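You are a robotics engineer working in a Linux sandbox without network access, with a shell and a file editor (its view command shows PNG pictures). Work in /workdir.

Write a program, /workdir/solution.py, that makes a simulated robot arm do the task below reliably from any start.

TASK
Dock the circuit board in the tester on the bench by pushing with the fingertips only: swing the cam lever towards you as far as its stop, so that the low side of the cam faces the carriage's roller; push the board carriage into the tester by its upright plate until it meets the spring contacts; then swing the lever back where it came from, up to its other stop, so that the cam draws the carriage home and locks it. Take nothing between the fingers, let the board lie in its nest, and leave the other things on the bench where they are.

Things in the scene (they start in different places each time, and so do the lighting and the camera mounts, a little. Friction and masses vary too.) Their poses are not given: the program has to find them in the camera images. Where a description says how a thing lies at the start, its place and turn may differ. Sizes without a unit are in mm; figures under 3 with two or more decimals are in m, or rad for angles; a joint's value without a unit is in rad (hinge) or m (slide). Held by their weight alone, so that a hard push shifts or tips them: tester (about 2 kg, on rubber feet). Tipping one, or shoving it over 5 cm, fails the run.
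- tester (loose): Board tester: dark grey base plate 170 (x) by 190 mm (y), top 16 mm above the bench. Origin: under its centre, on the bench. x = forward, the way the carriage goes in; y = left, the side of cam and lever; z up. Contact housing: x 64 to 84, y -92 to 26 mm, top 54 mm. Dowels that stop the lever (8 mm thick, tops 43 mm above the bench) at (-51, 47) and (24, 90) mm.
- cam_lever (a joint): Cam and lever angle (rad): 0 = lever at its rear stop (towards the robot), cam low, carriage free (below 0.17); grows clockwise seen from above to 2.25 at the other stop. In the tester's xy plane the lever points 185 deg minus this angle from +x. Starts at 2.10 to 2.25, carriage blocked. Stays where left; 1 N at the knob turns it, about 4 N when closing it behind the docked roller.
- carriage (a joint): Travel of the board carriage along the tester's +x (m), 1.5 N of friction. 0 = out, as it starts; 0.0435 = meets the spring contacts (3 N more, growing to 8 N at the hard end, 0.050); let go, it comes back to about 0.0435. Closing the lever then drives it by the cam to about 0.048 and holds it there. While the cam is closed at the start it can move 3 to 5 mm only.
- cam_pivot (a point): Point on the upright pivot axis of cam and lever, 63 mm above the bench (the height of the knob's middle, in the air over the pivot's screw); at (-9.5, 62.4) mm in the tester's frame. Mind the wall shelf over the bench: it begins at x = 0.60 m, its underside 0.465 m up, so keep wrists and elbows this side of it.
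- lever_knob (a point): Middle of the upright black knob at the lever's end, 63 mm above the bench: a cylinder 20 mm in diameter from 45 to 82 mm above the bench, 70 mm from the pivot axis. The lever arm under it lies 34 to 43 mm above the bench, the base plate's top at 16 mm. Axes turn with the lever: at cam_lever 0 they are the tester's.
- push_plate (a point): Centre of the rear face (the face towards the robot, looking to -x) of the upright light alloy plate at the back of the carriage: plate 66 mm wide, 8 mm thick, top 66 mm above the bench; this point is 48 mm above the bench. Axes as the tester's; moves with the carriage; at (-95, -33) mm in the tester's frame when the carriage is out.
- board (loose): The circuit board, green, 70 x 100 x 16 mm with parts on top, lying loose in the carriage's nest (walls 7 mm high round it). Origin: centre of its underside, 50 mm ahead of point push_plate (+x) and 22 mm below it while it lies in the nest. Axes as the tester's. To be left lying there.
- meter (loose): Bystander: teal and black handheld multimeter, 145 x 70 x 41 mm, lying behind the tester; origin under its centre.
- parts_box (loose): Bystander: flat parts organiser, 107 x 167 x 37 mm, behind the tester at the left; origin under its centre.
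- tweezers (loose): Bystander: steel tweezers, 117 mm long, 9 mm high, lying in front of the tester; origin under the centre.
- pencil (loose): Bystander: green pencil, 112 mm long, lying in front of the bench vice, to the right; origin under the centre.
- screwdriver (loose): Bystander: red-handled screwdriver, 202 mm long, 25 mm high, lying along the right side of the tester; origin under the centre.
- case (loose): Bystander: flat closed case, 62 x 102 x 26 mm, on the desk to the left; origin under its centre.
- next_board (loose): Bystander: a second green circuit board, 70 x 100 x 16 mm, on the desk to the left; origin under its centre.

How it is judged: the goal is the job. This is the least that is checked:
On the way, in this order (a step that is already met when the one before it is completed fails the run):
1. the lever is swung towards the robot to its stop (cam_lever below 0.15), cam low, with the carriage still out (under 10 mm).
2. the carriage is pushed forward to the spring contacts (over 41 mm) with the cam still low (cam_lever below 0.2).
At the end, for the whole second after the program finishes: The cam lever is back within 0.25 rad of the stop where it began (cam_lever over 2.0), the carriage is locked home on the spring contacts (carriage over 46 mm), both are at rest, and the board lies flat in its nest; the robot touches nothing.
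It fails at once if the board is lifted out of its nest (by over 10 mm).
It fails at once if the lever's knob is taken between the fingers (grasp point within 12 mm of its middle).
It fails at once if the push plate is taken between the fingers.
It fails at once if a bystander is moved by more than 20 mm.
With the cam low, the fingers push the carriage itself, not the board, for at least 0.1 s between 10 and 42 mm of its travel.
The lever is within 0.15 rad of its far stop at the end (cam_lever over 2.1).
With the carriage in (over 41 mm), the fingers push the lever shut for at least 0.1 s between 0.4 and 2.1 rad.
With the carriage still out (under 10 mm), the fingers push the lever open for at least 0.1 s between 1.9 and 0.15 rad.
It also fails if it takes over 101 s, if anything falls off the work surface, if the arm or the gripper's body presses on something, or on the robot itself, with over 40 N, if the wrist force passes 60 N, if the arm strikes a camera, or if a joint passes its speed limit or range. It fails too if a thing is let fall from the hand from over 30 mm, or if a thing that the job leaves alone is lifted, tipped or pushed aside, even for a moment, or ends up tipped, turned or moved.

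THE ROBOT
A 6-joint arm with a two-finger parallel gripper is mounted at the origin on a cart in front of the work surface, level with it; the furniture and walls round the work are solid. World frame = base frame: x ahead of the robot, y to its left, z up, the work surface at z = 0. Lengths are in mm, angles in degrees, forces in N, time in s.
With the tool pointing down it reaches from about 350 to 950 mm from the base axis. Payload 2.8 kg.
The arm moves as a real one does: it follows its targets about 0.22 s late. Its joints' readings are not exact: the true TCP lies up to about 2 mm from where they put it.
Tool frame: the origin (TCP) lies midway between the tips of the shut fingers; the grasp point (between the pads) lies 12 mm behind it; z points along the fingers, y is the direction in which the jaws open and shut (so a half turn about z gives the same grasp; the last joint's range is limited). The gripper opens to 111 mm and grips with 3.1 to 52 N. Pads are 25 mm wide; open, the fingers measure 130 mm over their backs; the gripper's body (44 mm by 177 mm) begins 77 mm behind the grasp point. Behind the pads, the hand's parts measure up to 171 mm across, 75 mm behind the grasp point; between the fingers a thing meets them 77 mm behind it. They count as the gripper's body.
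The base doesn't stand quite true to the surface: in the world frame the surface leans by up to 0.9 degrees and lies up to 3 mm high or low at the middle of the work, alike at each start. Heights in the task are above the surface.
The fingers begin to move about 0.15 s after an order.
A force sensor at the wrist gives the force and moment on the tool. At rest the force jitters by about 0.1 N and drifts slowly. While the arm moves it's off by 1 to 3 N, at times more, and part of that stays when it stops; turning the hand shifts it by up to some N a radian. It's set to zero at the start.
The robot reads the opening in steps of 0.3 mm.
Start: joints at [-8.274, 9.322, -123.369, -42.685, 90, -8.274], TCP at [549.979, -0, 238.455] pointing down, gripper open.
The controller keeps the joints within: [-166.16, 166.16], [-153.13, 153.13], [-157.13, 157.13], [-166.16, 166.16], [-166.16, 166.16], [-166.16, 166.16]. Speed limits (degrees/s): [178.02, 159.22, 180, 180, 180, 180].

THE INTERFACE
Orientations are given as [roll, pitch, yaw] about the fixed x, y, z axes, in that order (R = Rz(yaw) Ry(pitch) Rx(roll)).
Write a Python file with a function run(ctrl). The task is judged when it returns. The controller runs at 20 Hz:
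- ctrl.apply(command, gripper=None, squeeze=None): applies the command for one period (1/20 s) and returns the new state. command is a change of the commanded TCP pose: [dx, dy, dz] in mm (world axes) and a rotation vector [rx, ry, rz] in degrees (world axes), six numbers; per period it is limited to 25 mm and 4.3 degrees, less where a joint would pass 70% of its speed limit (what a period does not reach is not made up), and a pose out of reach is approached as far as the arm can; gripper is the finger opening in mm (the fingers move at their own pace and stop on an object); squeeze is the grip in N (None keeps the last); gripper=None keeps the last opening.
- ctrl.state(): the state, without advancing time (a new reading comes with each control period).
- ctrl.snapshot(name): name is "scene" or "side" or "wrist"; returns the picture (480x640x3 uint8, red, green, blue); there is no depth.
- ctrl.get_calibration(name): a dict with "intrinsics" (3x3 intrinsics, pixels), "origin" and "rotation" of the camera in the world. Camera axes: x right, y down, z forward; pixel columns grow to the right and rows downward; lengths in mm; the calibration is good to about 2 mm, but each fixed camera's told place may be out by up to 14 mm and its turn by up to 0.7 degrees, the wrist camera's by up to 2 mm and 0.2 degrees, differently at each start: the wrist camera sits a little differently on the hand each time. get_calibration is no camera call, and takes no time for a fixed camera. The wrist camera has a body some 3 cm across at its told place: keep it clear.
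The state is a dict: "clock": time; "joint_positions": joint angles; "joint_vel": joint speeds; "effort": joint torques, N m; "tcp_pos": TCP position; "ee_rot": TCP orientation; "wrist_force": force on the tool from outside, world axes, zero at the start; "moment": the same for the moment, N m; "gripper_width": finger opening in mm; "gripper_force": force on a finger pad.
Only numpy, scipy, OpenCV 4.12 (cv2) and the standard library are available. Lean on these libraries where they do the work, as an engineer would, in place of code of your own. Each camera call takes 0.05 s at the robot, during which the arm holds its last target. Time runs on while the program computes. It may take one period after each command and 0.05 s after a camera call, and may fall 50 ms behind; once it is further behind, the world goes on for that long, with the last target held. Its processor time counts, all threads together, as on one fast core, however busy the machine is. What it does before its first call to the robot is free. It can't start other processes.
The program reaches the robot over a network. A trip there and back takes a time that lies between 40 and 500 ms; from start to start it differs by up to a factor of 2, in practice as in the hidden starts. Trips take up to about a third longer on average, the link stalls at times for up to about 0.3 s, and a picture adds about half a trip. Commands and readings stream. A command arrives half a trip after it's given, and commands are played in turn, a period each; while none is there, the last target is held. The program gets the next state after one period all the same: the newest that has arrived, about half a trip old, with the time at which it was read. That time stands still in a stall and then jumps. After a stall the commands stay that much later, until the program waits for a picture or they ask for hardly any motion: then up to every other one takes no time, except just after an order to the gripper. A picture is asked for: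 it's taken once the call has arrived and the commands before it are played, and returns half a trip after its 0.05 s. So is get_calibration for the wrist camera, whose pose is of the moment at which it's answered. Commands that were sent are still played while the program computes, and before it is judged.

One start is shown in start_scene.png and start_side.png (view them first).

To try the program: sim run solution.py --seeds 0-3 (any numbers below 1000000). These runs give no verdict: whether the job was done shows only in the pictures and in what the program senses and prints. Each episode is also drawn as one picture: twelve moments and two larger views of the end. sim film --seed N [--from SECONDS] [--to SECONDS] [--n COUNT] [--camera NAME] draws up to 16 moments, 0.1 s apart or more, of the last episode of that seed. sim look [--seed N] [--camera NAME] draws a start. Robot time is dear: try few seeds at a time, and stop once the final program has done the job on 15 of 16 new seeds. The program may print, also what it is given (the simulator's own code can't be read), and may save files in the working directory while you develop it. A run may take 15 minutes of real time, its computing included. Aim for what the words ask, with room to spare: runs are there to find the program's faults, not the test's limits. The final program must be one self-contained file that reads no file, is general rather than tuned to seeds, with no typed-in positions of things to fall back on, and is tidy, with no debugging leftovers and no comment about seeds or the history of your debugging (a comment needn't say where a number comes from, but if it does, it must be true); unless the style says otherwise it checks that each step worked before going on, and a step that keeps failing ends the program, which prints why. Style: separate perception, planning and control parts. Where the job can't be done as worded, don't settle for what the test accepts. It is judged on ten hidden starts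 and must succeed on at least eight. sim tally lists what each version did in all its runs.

View /workdir/start_scene.png

View /workdir/start_side.png

```bash
cd /workdir; ls -la; sim --help; sim run --help; sim look --help; sim film --help; nproc; python3 -c "import cv2,scipy,sys;print(cv2.__version__,scipy.__version__,sys.version)"
```

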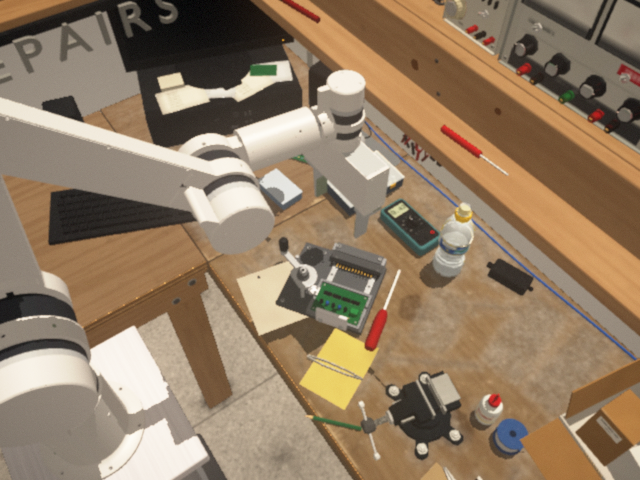

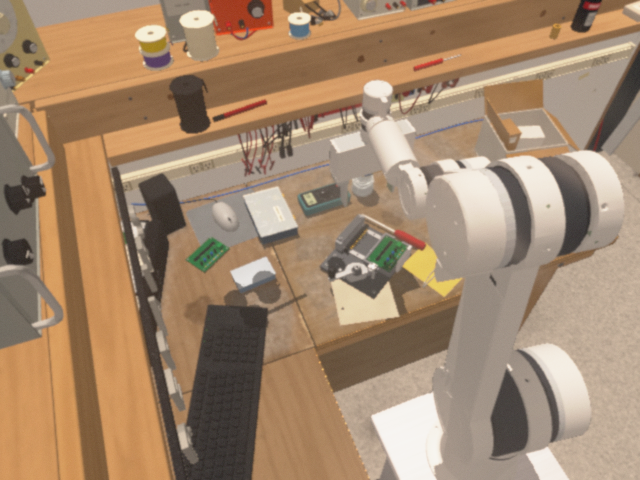

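```text
total 944
drwxr-xr-x  3 agent agent   4096 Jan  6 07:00 .
drwxr-xr-x 23 root  root    4096 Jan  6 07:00 ..
drwxr-xr-x  2 agent agent   4096 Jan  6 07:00 pics
-rw-r--r--  1 agent agent 488204 Jan  1  1970 start_scene.png
-rw-r--r--  1 agent agent 459607 Jan  1  1970 start_side.png
usage: sim [-h] {run,look,film,tally} ...

positional arguments:
  {run,look,film,tally}

options:
  -h, --help            show this help message and exit
usage: sim run [-h] [--seeds SEEDS] [--film] program

positional arguments:
  program

options:
  -h, --help     show this help message and exit
  --seeds SEEDS
  --film
usage: sim look [-h] [--seed SEED] [--camera CAMERA]

options:
  -h, --help       show this help message and exit
  --seed SEED
  --camera CAMERA
usage: sim film [-h] [--seed SEED] [--from START] [--to STOP] [--n N]
                [--camera CAMERA]

options:
  -h, --help       show this help message and exit
  --seed SEED
  --from START
  --to STOP
  --n N
  --camera CAMERA
4
4.12.0 1.16.1 3.13.15 (main, Aug  5 2026, 12:25:43) [GCC 15.3.0]
```

```bash
cd /workdir; sim look --seed 0 --camera wrist; sim look --seed 1 --camera wrist; sim look --seed 2; ls pics
cat > probe.py <<'E'
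import numpy as np, cv2, pickle
def run(ctrl):
    s=ctrl.state(); print(s)
    for n in ("scene","side","wrist"):
        print(n, ctrl.get_calibration(n))
        print(ctrl.state()['clock'])
E
sim run probe.py --seeds 0
```

```text
picture: /workdir/pics/look_1.png
picture: /workdir/pics/look_2.png
picture: /workdir/pics/look_3.png
look_1.png
look_2.png
look_3.png
seed 0: ran (1.52 s)
  peaks (forces smoothed over 0.04 s; joint_speed as a share of its limit): {'wrist_N': 0.02, 'joint_speed': 0.0}
  printed:
    {'clock': 0.0, 'joint_positions': array([  -8.27380876,    9.34389389, -123.40508195,  -42.65622662,
             90.00014415,   -8.27386971]), 'joint_vel': array([ 0.02209919, -0.0115118 , -0.03946937,  0.0223143 , -0.03132439,
           -0.00430302]), 'effort': array([ 1.14390159e-01, -2.28930476e+01,  2.23381475e+01, -4.37615661e+00,
            5.36664629e-04,  4.97339583e-03]), 'tcp_pos': array([5.49549133e+02, 5.89606682e-02, 2.37837713e+02]), 'ee_rot': array([-1.79986510e+02,  9.17631019e-02,  7.16347169e-05]), 'wrist_force': array([0., 0., 0.]), 'moment': array([-3.01709311e-05, -4.24514640e-04,  2.56793321e-04]), 'gripper_force': 0.0, 'gripper_width': 111.012}
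    scene {'intrinsics': array([[568.97312675,   0.        , 318.95556797],
           [  0.        , 568.97312675, 233.06874238],
           [  0.        ,   0.        ,   1.        ]]), 'origin': array([ 129.56406215, -536.72017432, 1037.82652033]), 'rotation': array([-141.79370841,    1.48426364,  -36.40587378])}
    0.0
    side {'intrinsics': array([[520.47165338,   0.        , 314.77610904],
           [  0.        , 520.47165338, 240.31675491],
           [  0.        ,   0.        ,   1.        ]]), 'origin': array([-185.96395407,  427.15137405, 1093.60623749]), 'rotation': array([-141.54599834,    0.44551182, -114.54742359])}
    0.0
    wrist {'intrinsics': array([[469.61747063,   0.        , 322.36253598],
           [  0.        , 469.61747063, 236.31781605],
           [  0.        ,   0.        ,   1.        ]]), 'origin': array([623.69524976,  -0.74334876, 401.04377709]), 'rotation': array([ 1.64763208e+02, -1.35806560e-03, -9.00174325e+01])}
    0.1167
1 run
```

View /workdir/pics/look_1.png

View /workdir/pics/look_2.png

View /workdir/pics/look_3.png

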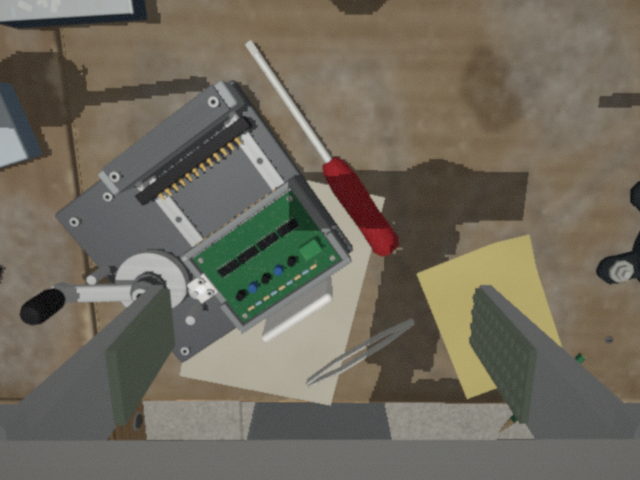

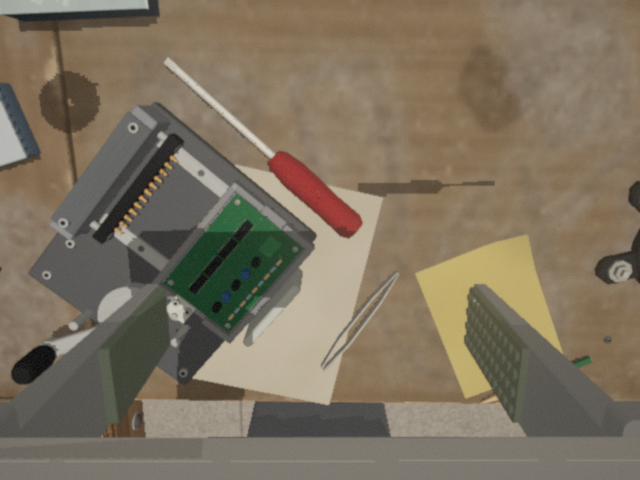

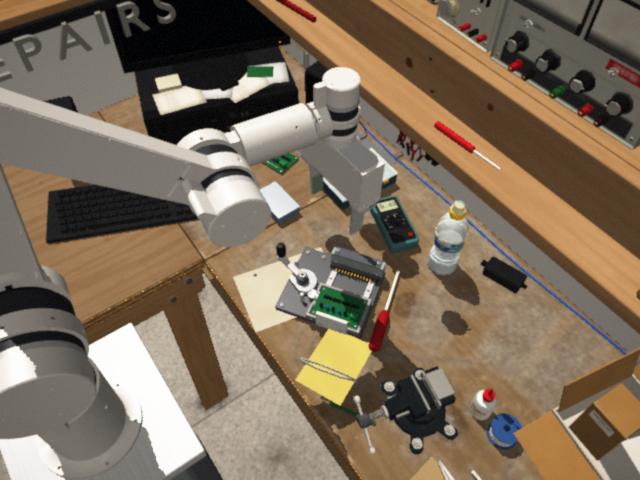

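```bash
cd /workdir; for s in 2 3 4 5 6 7 8 9 10 11 12 13; do sim look --seed $s --camera wrist; done >/dev/null; python3 -c "
import cv2,numpy as np
im=[cv2.resize(cv2.imread(f'pics/look_{i}.png'),(480,360),interpolation=cv2.INTER_AREA) for i in range(4,16)]
cv2.imwrite('m.png',np.vstack([np.hstack(im[i*4:i*4+4]) for i in range(3)]))"
```

View /workdir/m.png

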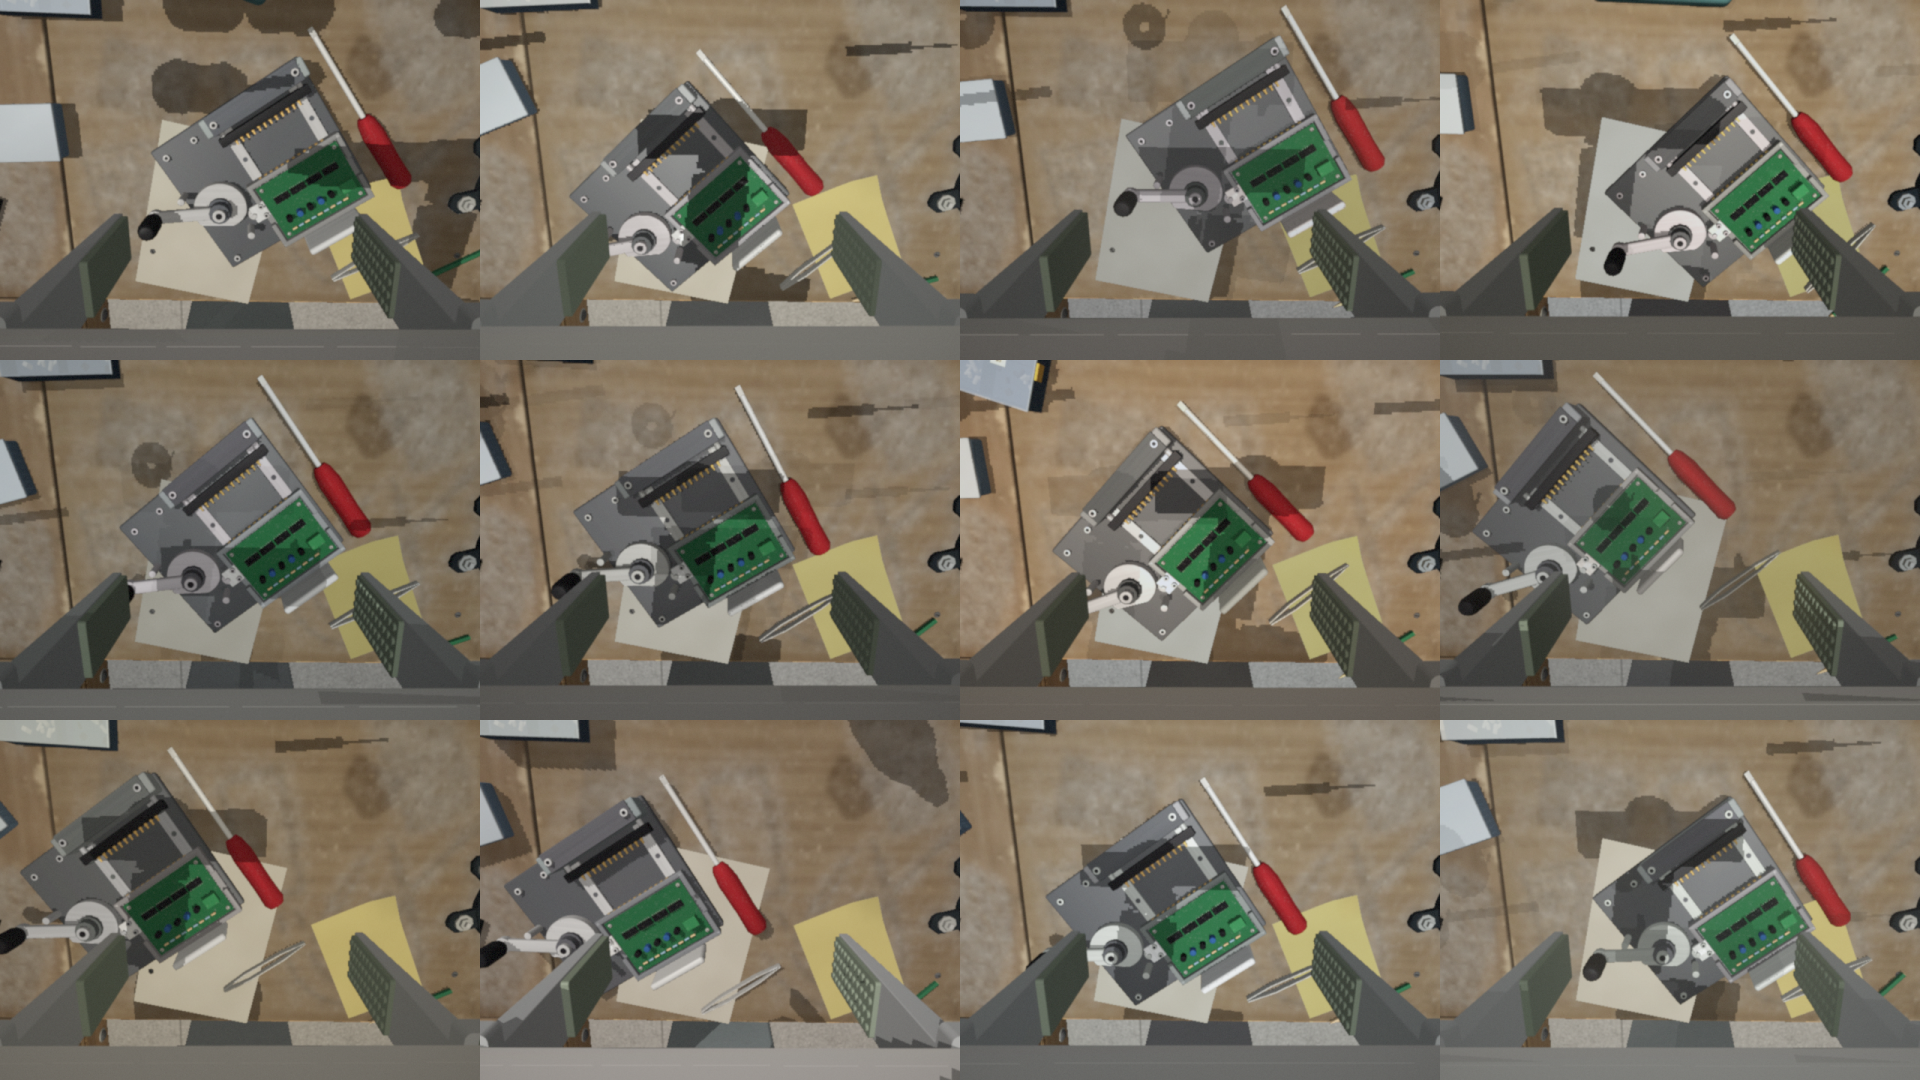

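```bash
cd /workdir; mkdir -p data; cat > probe.py <<'E'
import numpy as np, cv2, pickle, os, glob
from scipy.spatial.transform import Rotation as Ro
def R(e): return Ro.from_euler('xyz',e,degrees=True)
def run(ctrl):
    out=[]
    def snap(n='wrist'):
        im=ctrl.snapshot(n); c=ctrl.get_calibration(n); s=ctrl.state(); out.append((n,im,c,s)); return im,c
    s=ctrl.state(); P=s['tcp_pos'].copy(); Q=R(s['ee_rot'])
    def go(p,yaw,T=1.5):
        nonlocal P,Q
        q=R([180,0,yaw]); rv=(q*Q.inv()).as_rotvec(degrees=True); d=np.array(p)-P
        n=int(T*20); u=np.linspace(0,1,n+1); u=u*u*(3-2*u)
        for k in np.diff(u): ctrl.apply(np.r_[d*k,rv*k],gripper=0)
        for i in range(16):
            s=ctrl.apply(np.zeros(6))
        P=np.array(p,float);Q=q
        print(np.round(s['clock'],2),np.round(s['tcp_pos']-P,2),np.round(s['ee_rot'],2),np.round(s['wrist_force'],2),np.round(s['joint_positions']),s['gripper_width'])
    im,c=snap()
    h=cv2.cvtColor(im,cv2.COLOR_RGB2HSV); m=cv2.inRange(h,(55,110,25),(85,255,255))
    m=cv2.morphologyEx(m,cv2.MORPH_CLOSE,np.ones((7,7),np.uint8))
    cs=max(cv2.findContours(m,0,1)[0],key=cv2.contourArea)[:,0].astype(float)
    r=np.c_[cs,np.ones(len(cs))]@np.linalg.inv(c['intrinsics']).T@R(c['rotation']).as_matrix().T
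    w=c['origin']+r*((28-c['origin'][2])/r[:,2:])
    (x,y),(a,b),ang=cv2.minAreaRect(w[:,:2].astype(np.float32))
    if a>b: ang+=90
    ang=(ang+90)%180-90
    print(x,y,a,b,ang)
    T=R([0,0,ang]); o=np.array([x,y,0])-T.apply([-45,-33,0])
    go(o+T.apply([-95,15,235]),ang); snap()
    go(o+T.apply([-110,55,150]),ang,1); snap()
    go(o+T.apply([-120,-35,150]),ang,1); snap()
    go(o+T.apply([-10,110,190]),ang-90,2); snap(); snap('scene'); snap('side')
    pickle.dump((o,ang,out),open(f'data/p{len(glob.glob("data/p*"))}_{int(x)}_{int(y)}.pk','wb'))
E
sim run probe.py --seeds 0-1; ls data
```

```text
seed 0: ran (13.76 s)
  peaks (forces smoothed over 0.04 s; joint_speed as a share of its limit): {'wrist_N': 0.68, 'joint_speed': 0.46}
  printed:
    502.7633972167969 46.05730438232422 70.43889617919922 100.7199478149414 34.84451675415039
    2.75 [ 0.72 -0.36  0.54] [ 1.7995e+02 -6.0000e-02  3.4810e+01] [-0.71  0.01 -0.25] [  -3.   -5. -140.  -44.   90.  -38.] 0.319
    5.18 [ 0.72 -0.08  1.32] [ 1.7995e+02 -1.6000e-01  3.4850e+01] [-1.11 -0.46 -0.08] [   0.    8. -151.  -69.   90.  -35.] 0.319
    7.6 [0.39 0.15 0.72] [ 1.7997e+02 -9.0000e-02  3.4870e+01] [-0.77  0.09 -0.18] [ -10.   11. -146.  -67.   90.  -45.] 0.319
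    11.0 [ 0.36 -0.4  -0.17] [ 1.7992e+02 -1.0000e-02 -5.5160e+01] [ 1.14 -0.81 -0.38] [  13.    8. -137.  -55.   90.   68.] 0.319
seed 1: ran (14.77 s)
  peaks (forces smoothed over 0.04 s; joint_speed as a share of its limit): {'wrist_N': 0.76, 'joint_speed': 0.46}
  printed:
    496.7150573730469 74.94642639160156 69.3735122680664 99.95881652832031 49.13185119628906
    2.91 [ 0.96 -0.58  0.62] [ 1.7994e+02 -5.0000e-02  4.9050e+01] [ 0.36  0.71 -0.03] [  -1.   -6. -140.  -44.   90.  -51.] 0.319
    5.48 [0.77 0.04 1.5 ] [179.94  -0.18  49.15] [0.41 0.92 0.24] [   1.    6. -153.  -70.   90.  -49.] 0.319
    8.02 [0.3  0.15 0.83] [ 1.7995e+02 -8.0000e-02  4.9150e+01] [0.45 0.84 0.28] [  -8.   12. -145.  -67.   90.  -57.] 0.319
    11.64 [ 0.53 -0.58  0.2 ] [ 1.7996e+02 -3.0000e-02 -4.0880e+01] [-0.55 -0.35 -0.07] [  15.    5. -141.  -56.   90.   56.] 0.319
seed 0 drawn, picture: /workdir/pics/film_3_0.png
seed 1 drawn, picture: /workdir/pics/film_3_1.png
2 run
p0_502_46.pk
p1_496_74.pk
```

```bash
cd /workdir; cat > show.py <<'E'
import pickle,glob,cv2,numpy as np
for i,f in enumerate(sorted(glob.glob('data/p*'))):
    o,ang,out=pickle.load(open(f,'rb')); print(o,ang)
    for j,(n,im,c,s) in enumerate(out):
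        cv2.imwrite(f'data/i{i}_{j}.png',cv2.resize(im[...,::-1],None,fx=2,fy=2,interpolation=cv2.INTER_CUBIC))
        print(n,np.round(s['tcp_pos'],1),np.round(s['joint_positions'],2),np.round(c['origin'],1),np.round(c['rotation'],2))
E
python3 show.py
```

View /workdir/data/i0_1.png

View /workdir/data/i0_2.png

View /workdir/data/i0_3.png

View /workdir/data/i0_4.png

View /workdir/data/i0_5.png

View /workdir/data/i0_6.png

```text
[520.84055025  98.85140006   0.        ] 34.84451675415039
wrist [5.495e+02 1.000e-01 2.378e+02] [  -8.27    9.34 -123.41  -42.66   90.     -8.27] [623.7  -0.7 401. ] [164.76  -0.   -90.02]
wrist [434.9  56.8 235.8] [  -2.98   -5.46 -139.67  -44.33   90.05  -37.82] [495.6  98.3 399.2] [ 1.6497e+02 -5.0000e-02 -5.5170e+01]
wrist [399.6  81.1 150.6] [   0.26    7.68 -151.47  -69.23   90.05  -34.59] [460.4 122.6 314.1] [ 1.6495e+02 -2.0000e-02 -5.5170e+01]
wrist [442.8   1.5 150.6] [ -10.13   11.2  -146.09  -67.36   90.05  -44.97] [503.6  43.  314.1] [ 1.6494e+02 -3.0000e-02 -5.5170e+01]
wrist [450.2 183.4 190.6] [  12.83    8.15 -136.78  -54.95   89.92   67.99] [491.7 122.5 354. ] [ 1.6494e+02 -3.0000e-02 -1.4517e+02]
scene [450.2 183.4 190.6] [  12.83    8.15 -136.78  -54.95   89.92   67.99] [ 129.6 -536.7 1037.8] [-141.79    1.48  -36.41]
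side [450.2 183.4 190.6] [  12.83    8.15 -136.78  -54.95   89.92   67.99] [-186.   427.2 1093.6] [-141.55    0.45 -114.55]
[501.20430928 130.56878356   0.        ] 49.13185119628906
wrist [5.496e+02 1.000e-01 2.378e+02] [  -8.27    9.34 -123.41  -42.66   90.     -8.27] [623.7  -0.7 401. ] [164.76  -0.   -90.02]
wrist [428.3  68.4 235.8] [  -1.46   -6.22 -140.29  -44.17   90.05  -50.59] [476.9 123.7 399.2] [ 1.6496e+02 -6.0000e-02 -4.0890e+01]
wrist [388.1  83.4 150.6] [   0.58    6.53 -153.08  -69.68   90.09  -48.55] [436.8 138.6 314.1] [ 1.6497e+02 -1.0000e-02 -4.0880e+01]
wrist [449.6  16.8 150.6] [  -8.02   11.88 -144.98  -66.92   90.05  -57.15] [498.3  72.  314. ] [ 1.6492e+02 -4.0000e-02 -4.0880e+01]
wrist [411.9 194.9 190.6] [  15.36    4.47 -141.33  -55.83   89.92   56.23] [467.1 146.2 354. ] [ 1.6494e+02 -3.0000e-02 -1.3088e+02]
scene [411.9 194.9 190.6] [  15.36    4.47 -141.33  -55.83   89.92   56.23] [ 149.2 -516.  1032.7] [-1.4119e+02  9.0000e-02 -3.5840e+01]
side [411.9 194.9 190.6] [  15.36    4.47 -141.33  -55.83   89.92   56.23] [-168.1  431.4 1117.7] [-142.55   -0.16 -115.67]
```

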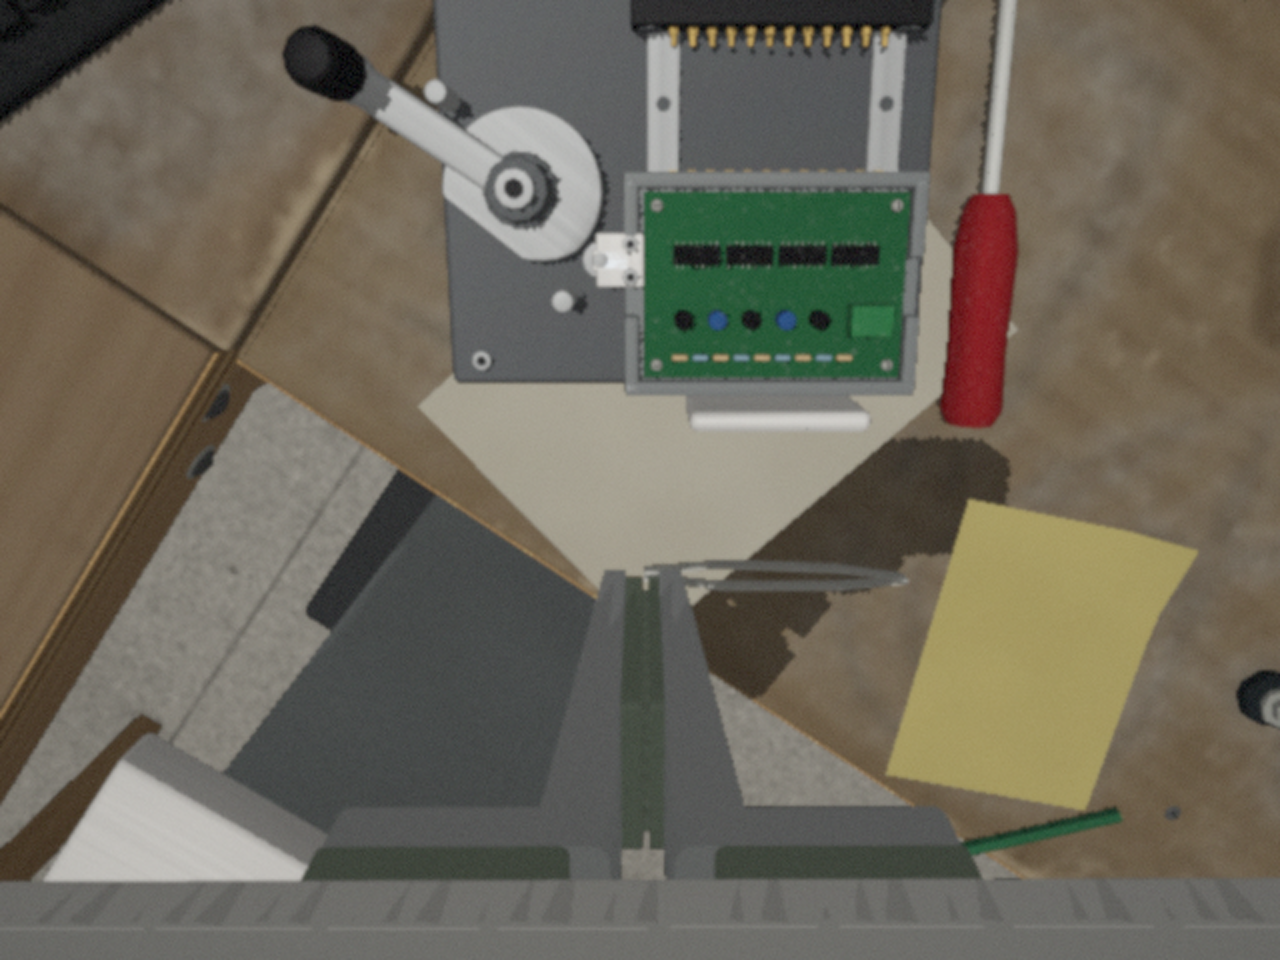

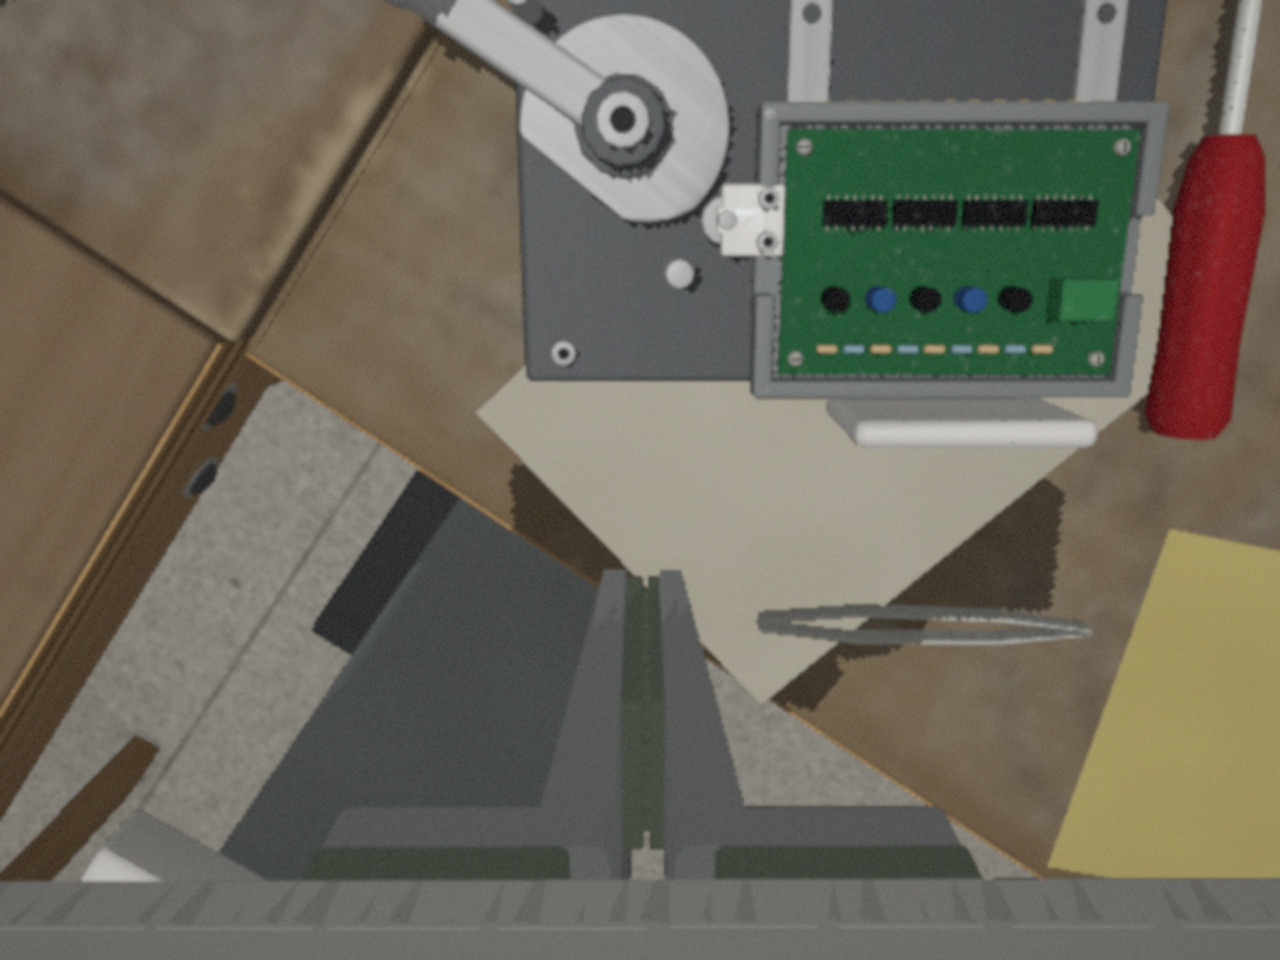

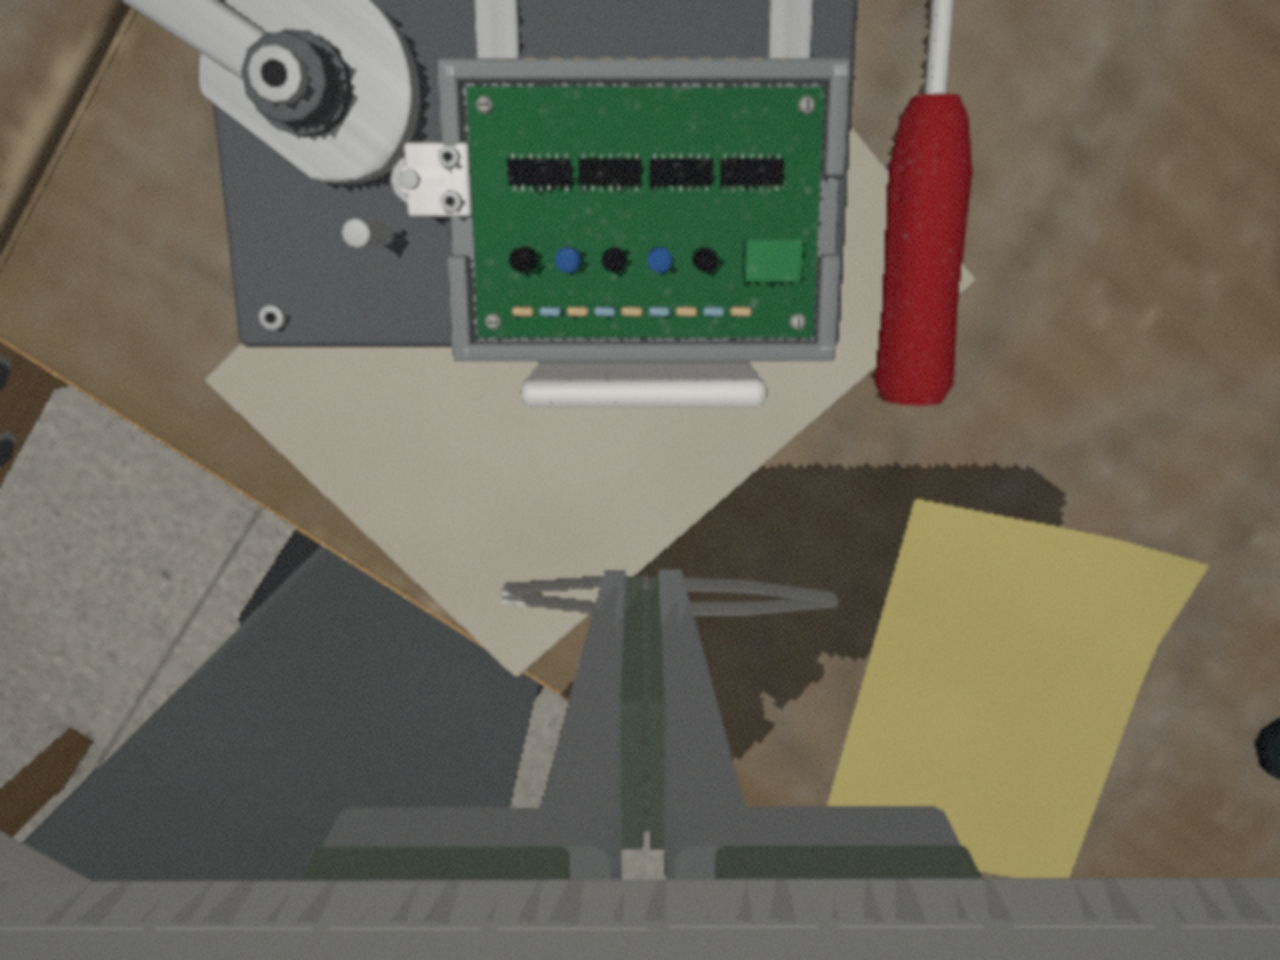

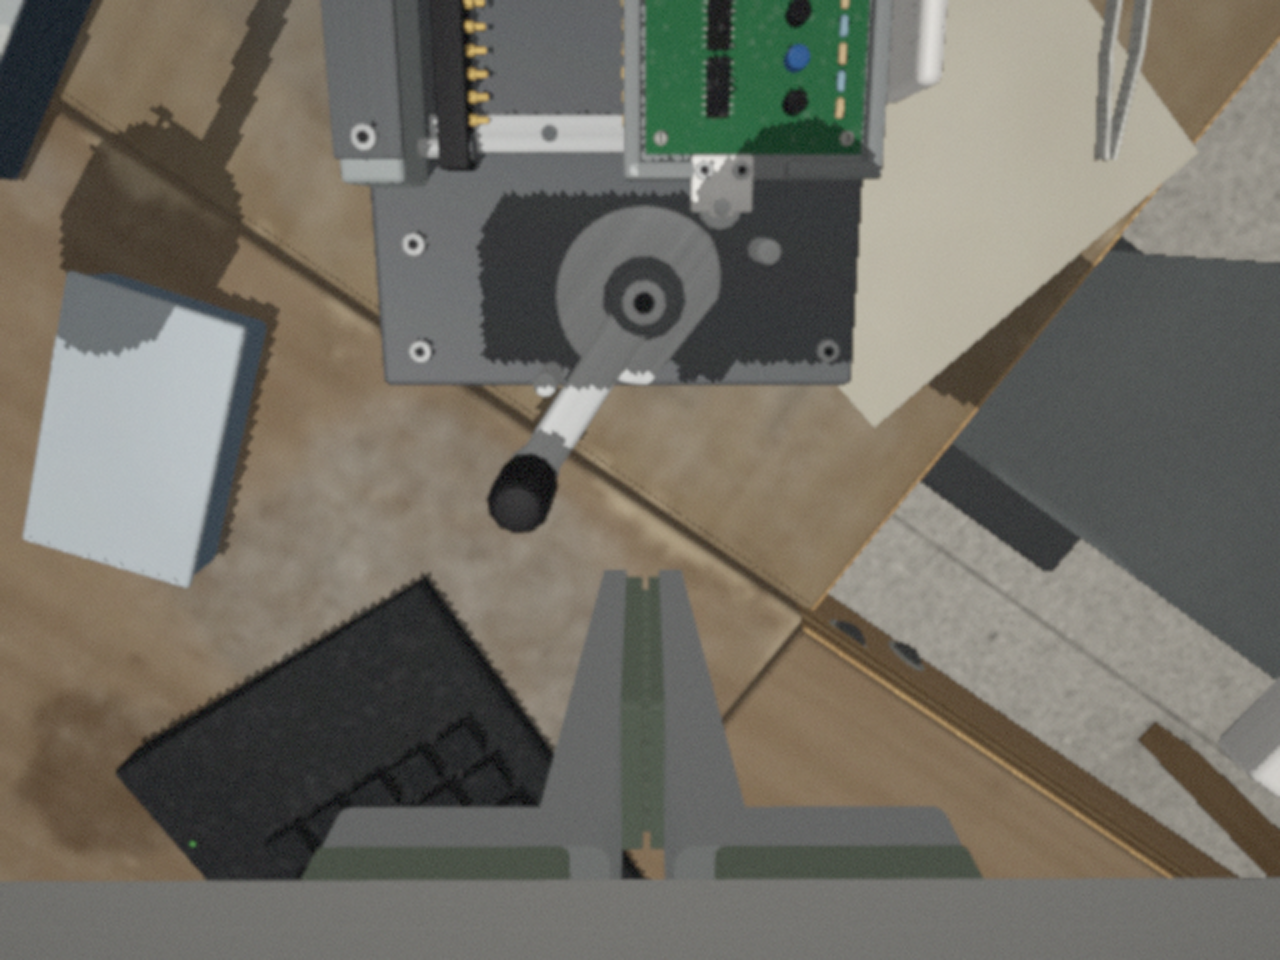

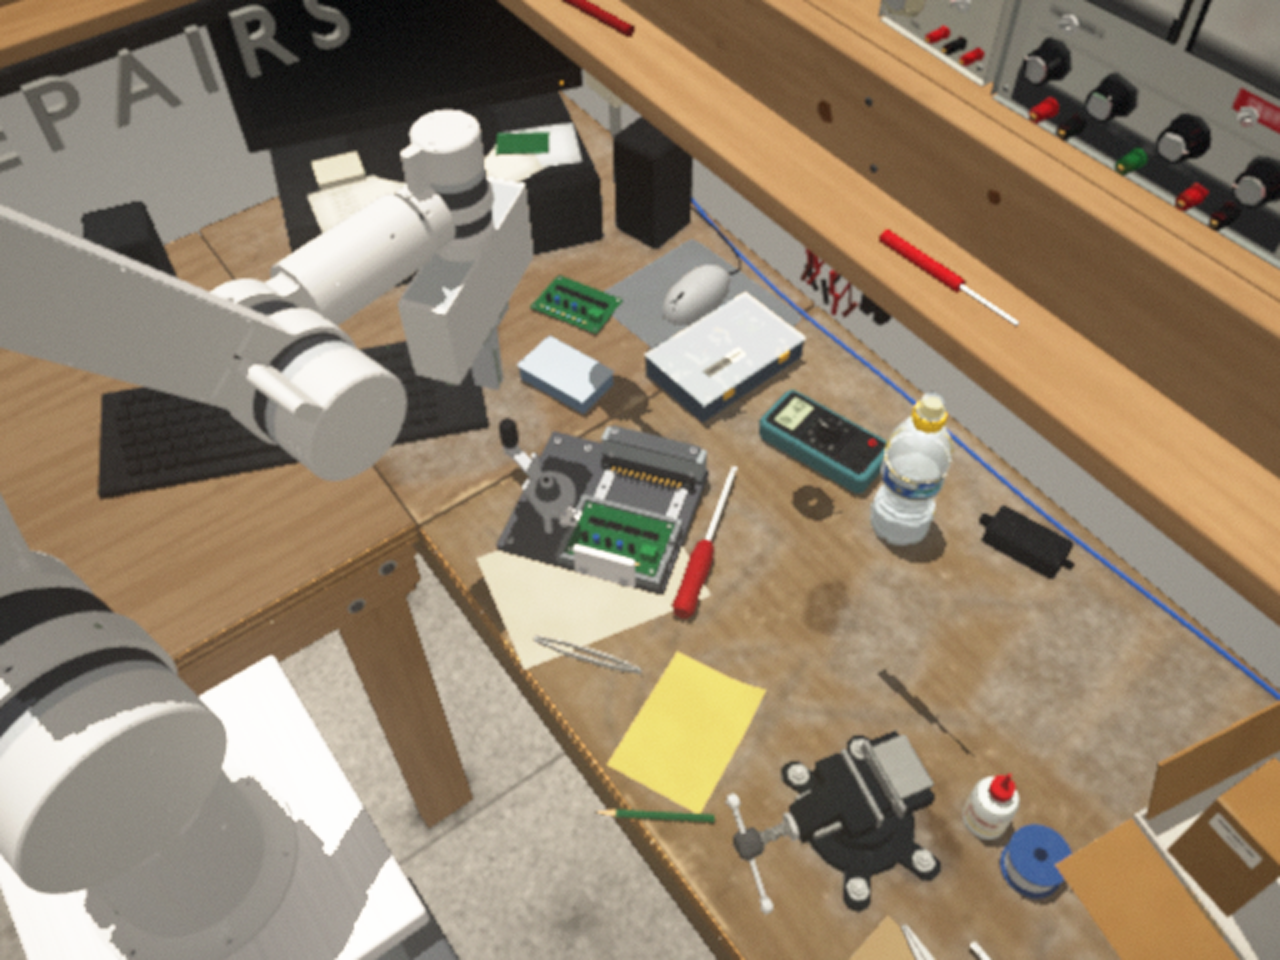

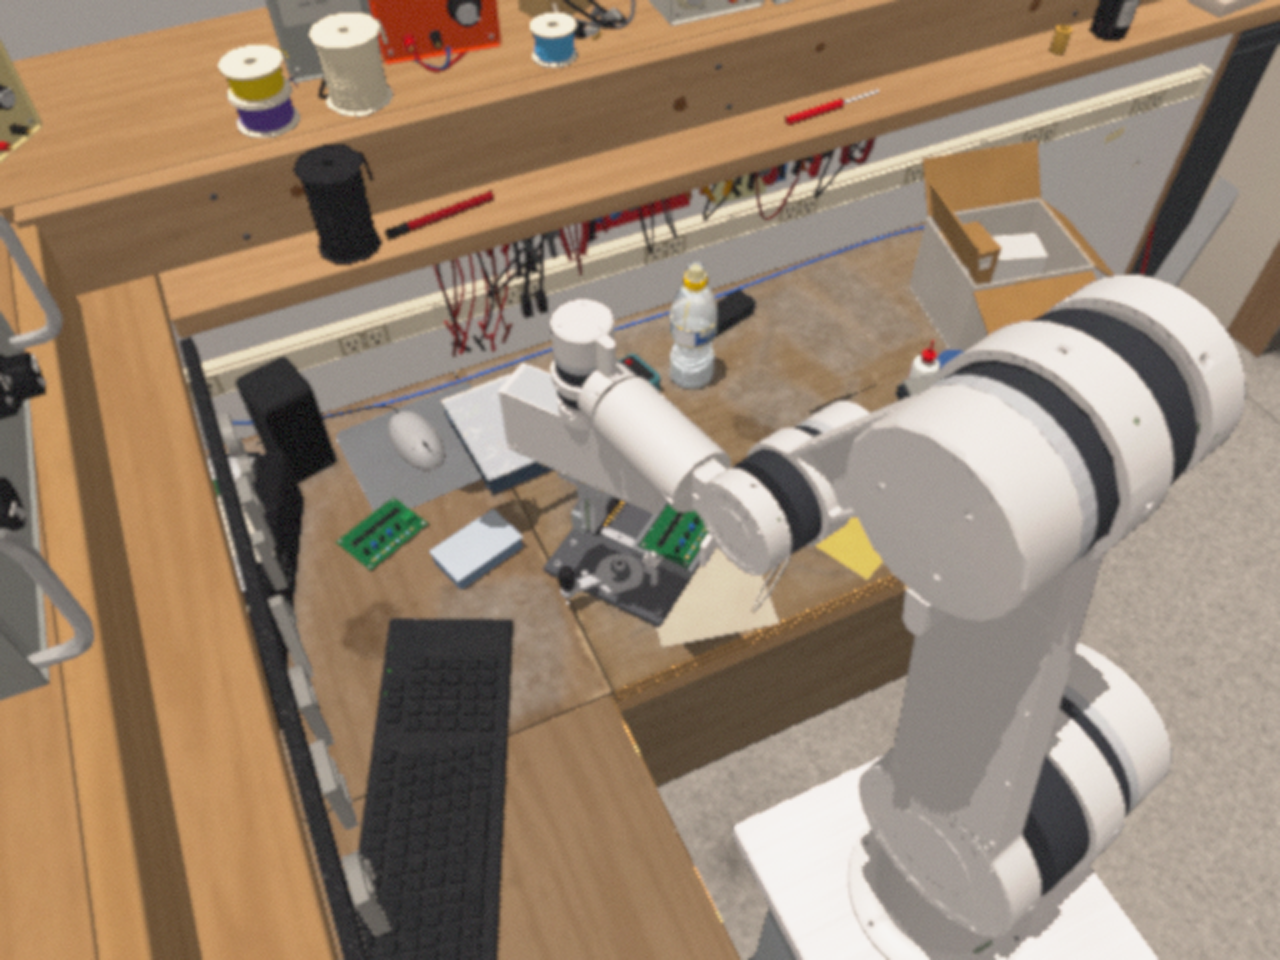

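```bash
cd /workdir; cat > kin.py <<'E'
import pickle,glob,numpy as np
from scipy.spatial.transform import Rotation as Ro
from scipy.optimize import least_squares
D=[pickle.load(open(f,'rb')) for f in sorted(glob.glob('data/p*'))]
A=[];b=[]
for o,ang,out in D:
  for n,im,c,s in out[:5]:
    j=np.radians(s['joint_positions']);p=s['tcp_pos']
    r=p[0]*np.cos(j[0])+p[1]*np.sin(j[0])
    A+=[[1,0,np.sin(j[1]),np.sin(j[1]-j[2])],[0,1,np.cos(j[1]),np.cos(j[1]-j[2])]];b+=[r,p[2]]
x=np.linalg.lstsq(A,b,rcond=None);print(x[:2]);a,bb,L1,L2=x[0]
for z in (45,60,100,150,200,240):
  print(z,[(R,round(-np.degrees(np.arccos(((np.sqrt(R*R-79**2)-a)**2+(z-bb)**2-L1**2-L2**2)/2/L1/L2)))) for R in (360,380,400,420,440,460,500)])
# triangulation, seed 0 (2x pixel coordinates)
o,ang,out=D[0]
F=dict(pivot={1:(513.5,188),2:(622.5,119),3:(273,73),4:(644,302.5)},
 screwRL={1:(481,360.5),2:(563.5,353),3:(270.5,318),4:(828.5,351)},
 dowelR={1:(562,301),2:(679.5,274),3:(355.5,233),4:(767,251)},
 knob={1:(311,57),4:(517,505)},
 rail1={1:(663,103.5),2:(811.5,13),4:(549.5,133)},
 bFL={1:(657,205),2:(804,147),3:(484,104),4:(661,138)},
 bRL={1:(657,365),2:(796,358.5),3:(492.5,321.5),4:(847,138)},
 bFR={1:(897,205),2:(1122,147),3:(807,104)},
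 bRR={1:(886.5,365),2:(1096.5,358.5),3:(797.5,321.5)},
 blue1={1:(717.5,320),2:(882.5,300),3:(567.5,261),4:(798,56)},
 blue2={1:(787,320),2:(974,300),3:(660,261)},
 br1={1:(631,244),2:(769.5,198),3:(448.5,156),4:(704,169.5)},
 br2={1:(631,277),2:(768,242),3:(450.5,201.5),4:(742,169.5)},
 baseRL={1:(456,380),2:(528,378),3:(242,345),4:(850,382)},
 )
def proj(c,P):
    q=Ro.from_euler('xyz',c['rotation'],degrees=True).inv().apply(P-c['origin']); q=c['intrinsics']@q; return q[:2]/q[2]
T=Ro.from_euler('z',ang,degrees=True)
for k,v in F.items():
    r=least_squares(lambda P:np.concatenate([proj(out[i][2],P)-(np.array(u)-.5)/2 for i,u in v.items()]),o)
    print(k,np.round(T.inv().apply(r.x-o),1),np.round(r.fun,1))
def back(i,u,z):
    c=out[i][2]; r=Ro.from_euler('xyz',c['rotation'],degrees=True).apply(np.linalg.inv(c['intrinsics'])@np.r_[(np.array(u)-.5)/2,1]); return np.round(T.inv().apply(c['origin']+r*(z-c['origin'][2])/r[2]-o),1)
for u,z in (((420,351),18),((413,243.5),18),((362,136),56),((386,382),16)): print(back(4,u,z))
# finger outline in the tool frame, on the plane x=12.5
c,s=out[1][2:]
Rt=Ro.from_euler('xyz',s['ee_rot'],degrees=True)
for u in ((605,571),(681,571),(625,577),(573,690),(713,690),(541,806),(744,806)):
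    r=Rt.inv().apply(Ro.from_euler('xyz',c['rotation'],degrees=True).apply(np.linalg.inv(c['intrinsics'])@np.r_[(np.array(u)-.5)/2,1])); oo=Rt.inv().apply(c['origin']-s['tcp_pos'])
    print(u,np.round(oo+r*(12.5-oo[0])/r[0],1))
E
python3 kin.py
```

```text
(array([220.32718253,  66.83804465, 413.82620217, 349.18811866]), array([0.68157115]))
45 [(360, -162), (380, -159), (400, -156), (420, -152), (440, -149), (460, -146), (500, -139)]
60 [(360, -163), (380, -159), (400, -156), (420, -152), (440, -149), (460, -146), (500, -139)]
100 [(360, -162), (380, -159), (400, -155), (420, -152), (440, -149), (460, -145), (500, -139)]
150 [(360, -159), (380, -156), (400, -153), (420, -150), (440, -147), (460, -143), (500, -137)]
200 [(360, -153), (380, -151), (400, -148), (420, -146), (440, -143), (460, -140), (500, -134)]
240 [(360, -148), (380, -146), (400, -144), (420, -142), (440, -139), (460, -136), (500, -131)]
pivot [-9.9 60.2 52.9] [-0.1  0.2 -0.8 -1.  -0.4  1.3 -0.5 -1.5]
screwRL [-75.6  80.   20.8] [ 0.1  0.2 -0.9 -0.7 -0.2  0.6 -0.  -1.3]
dowelR [-49.9  44.8  43.8] [-0.   0.1 -0.9 -1.2 -0.2  0.9  0.3 -1.3]
knob [ 33.4 129.3  48.6] [-0.3  0.5 -0.5 -0.3]
rail1 [21.2  7.2 22.6] [-0.3  0.6 -0.9 -0.6  0.1 -1.3]
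bFL [-15.3   9.4  33. ] [-0.2  0.1 -0.8 -1.1 -0.6  1.5 -0.6 -1.7]
bRL [-75.5   9.4  33.5] [-0.4  0.1 -1.  -0.8 -0.4  0.8 -0.2 -1.8]
bFR [-15.2 -81.3  32.8] [ 0.6 -0.   0.  -1.3 -0.5  1.3]
bRR [-75.4 -81.1  33.9] [ 0.5  0.1 -0.  -0.8 -0.4  0.8]
blue1 [-57.6 -13.8  40.4] [ 0.   0.5 -1.  -0.9 -0.5  0.7 -0.2 -1.4]
blue2 [-57.5 -40.2  41.3] [ 0.4  0.4 -0.1 -1.  -0.2  0.6]
br1 [-29.3  19.2  37. ] [-0.3 -0.  -0.9 -1.1 -0.5  1.3 -0.3 -1.7]
br2 [-41.5  19.3  37.2] [-0.3  0.  -0.9 -0.9 -0.4  1.1 -0.3 -1.7]
baseRL [-84.5  91.8  16. ] [-0.3  0.4 -0.7 -0.3 -0.2  0.5 -0.6 -1.3]
[70.  81.2 18. ]
[70.1 43.8 18. ]
[74.3 11.6 56. ]
[83.6 92.7 16. ]
(605, 571) [12.5 -6.5 -4.2]
(681, 571) [12.5  7.2 -4.2]
(625, 577) [12.5 -2.8 -7.1]
(573, 690) [ 12.5  -9.  -48.6]
(713, 690) [ 12.5   9.9 -48.6]
(541, 806) [ 12.5 -10.5 -74.5]
(744, 806) [ 12.5  11.5 -74.5]
```

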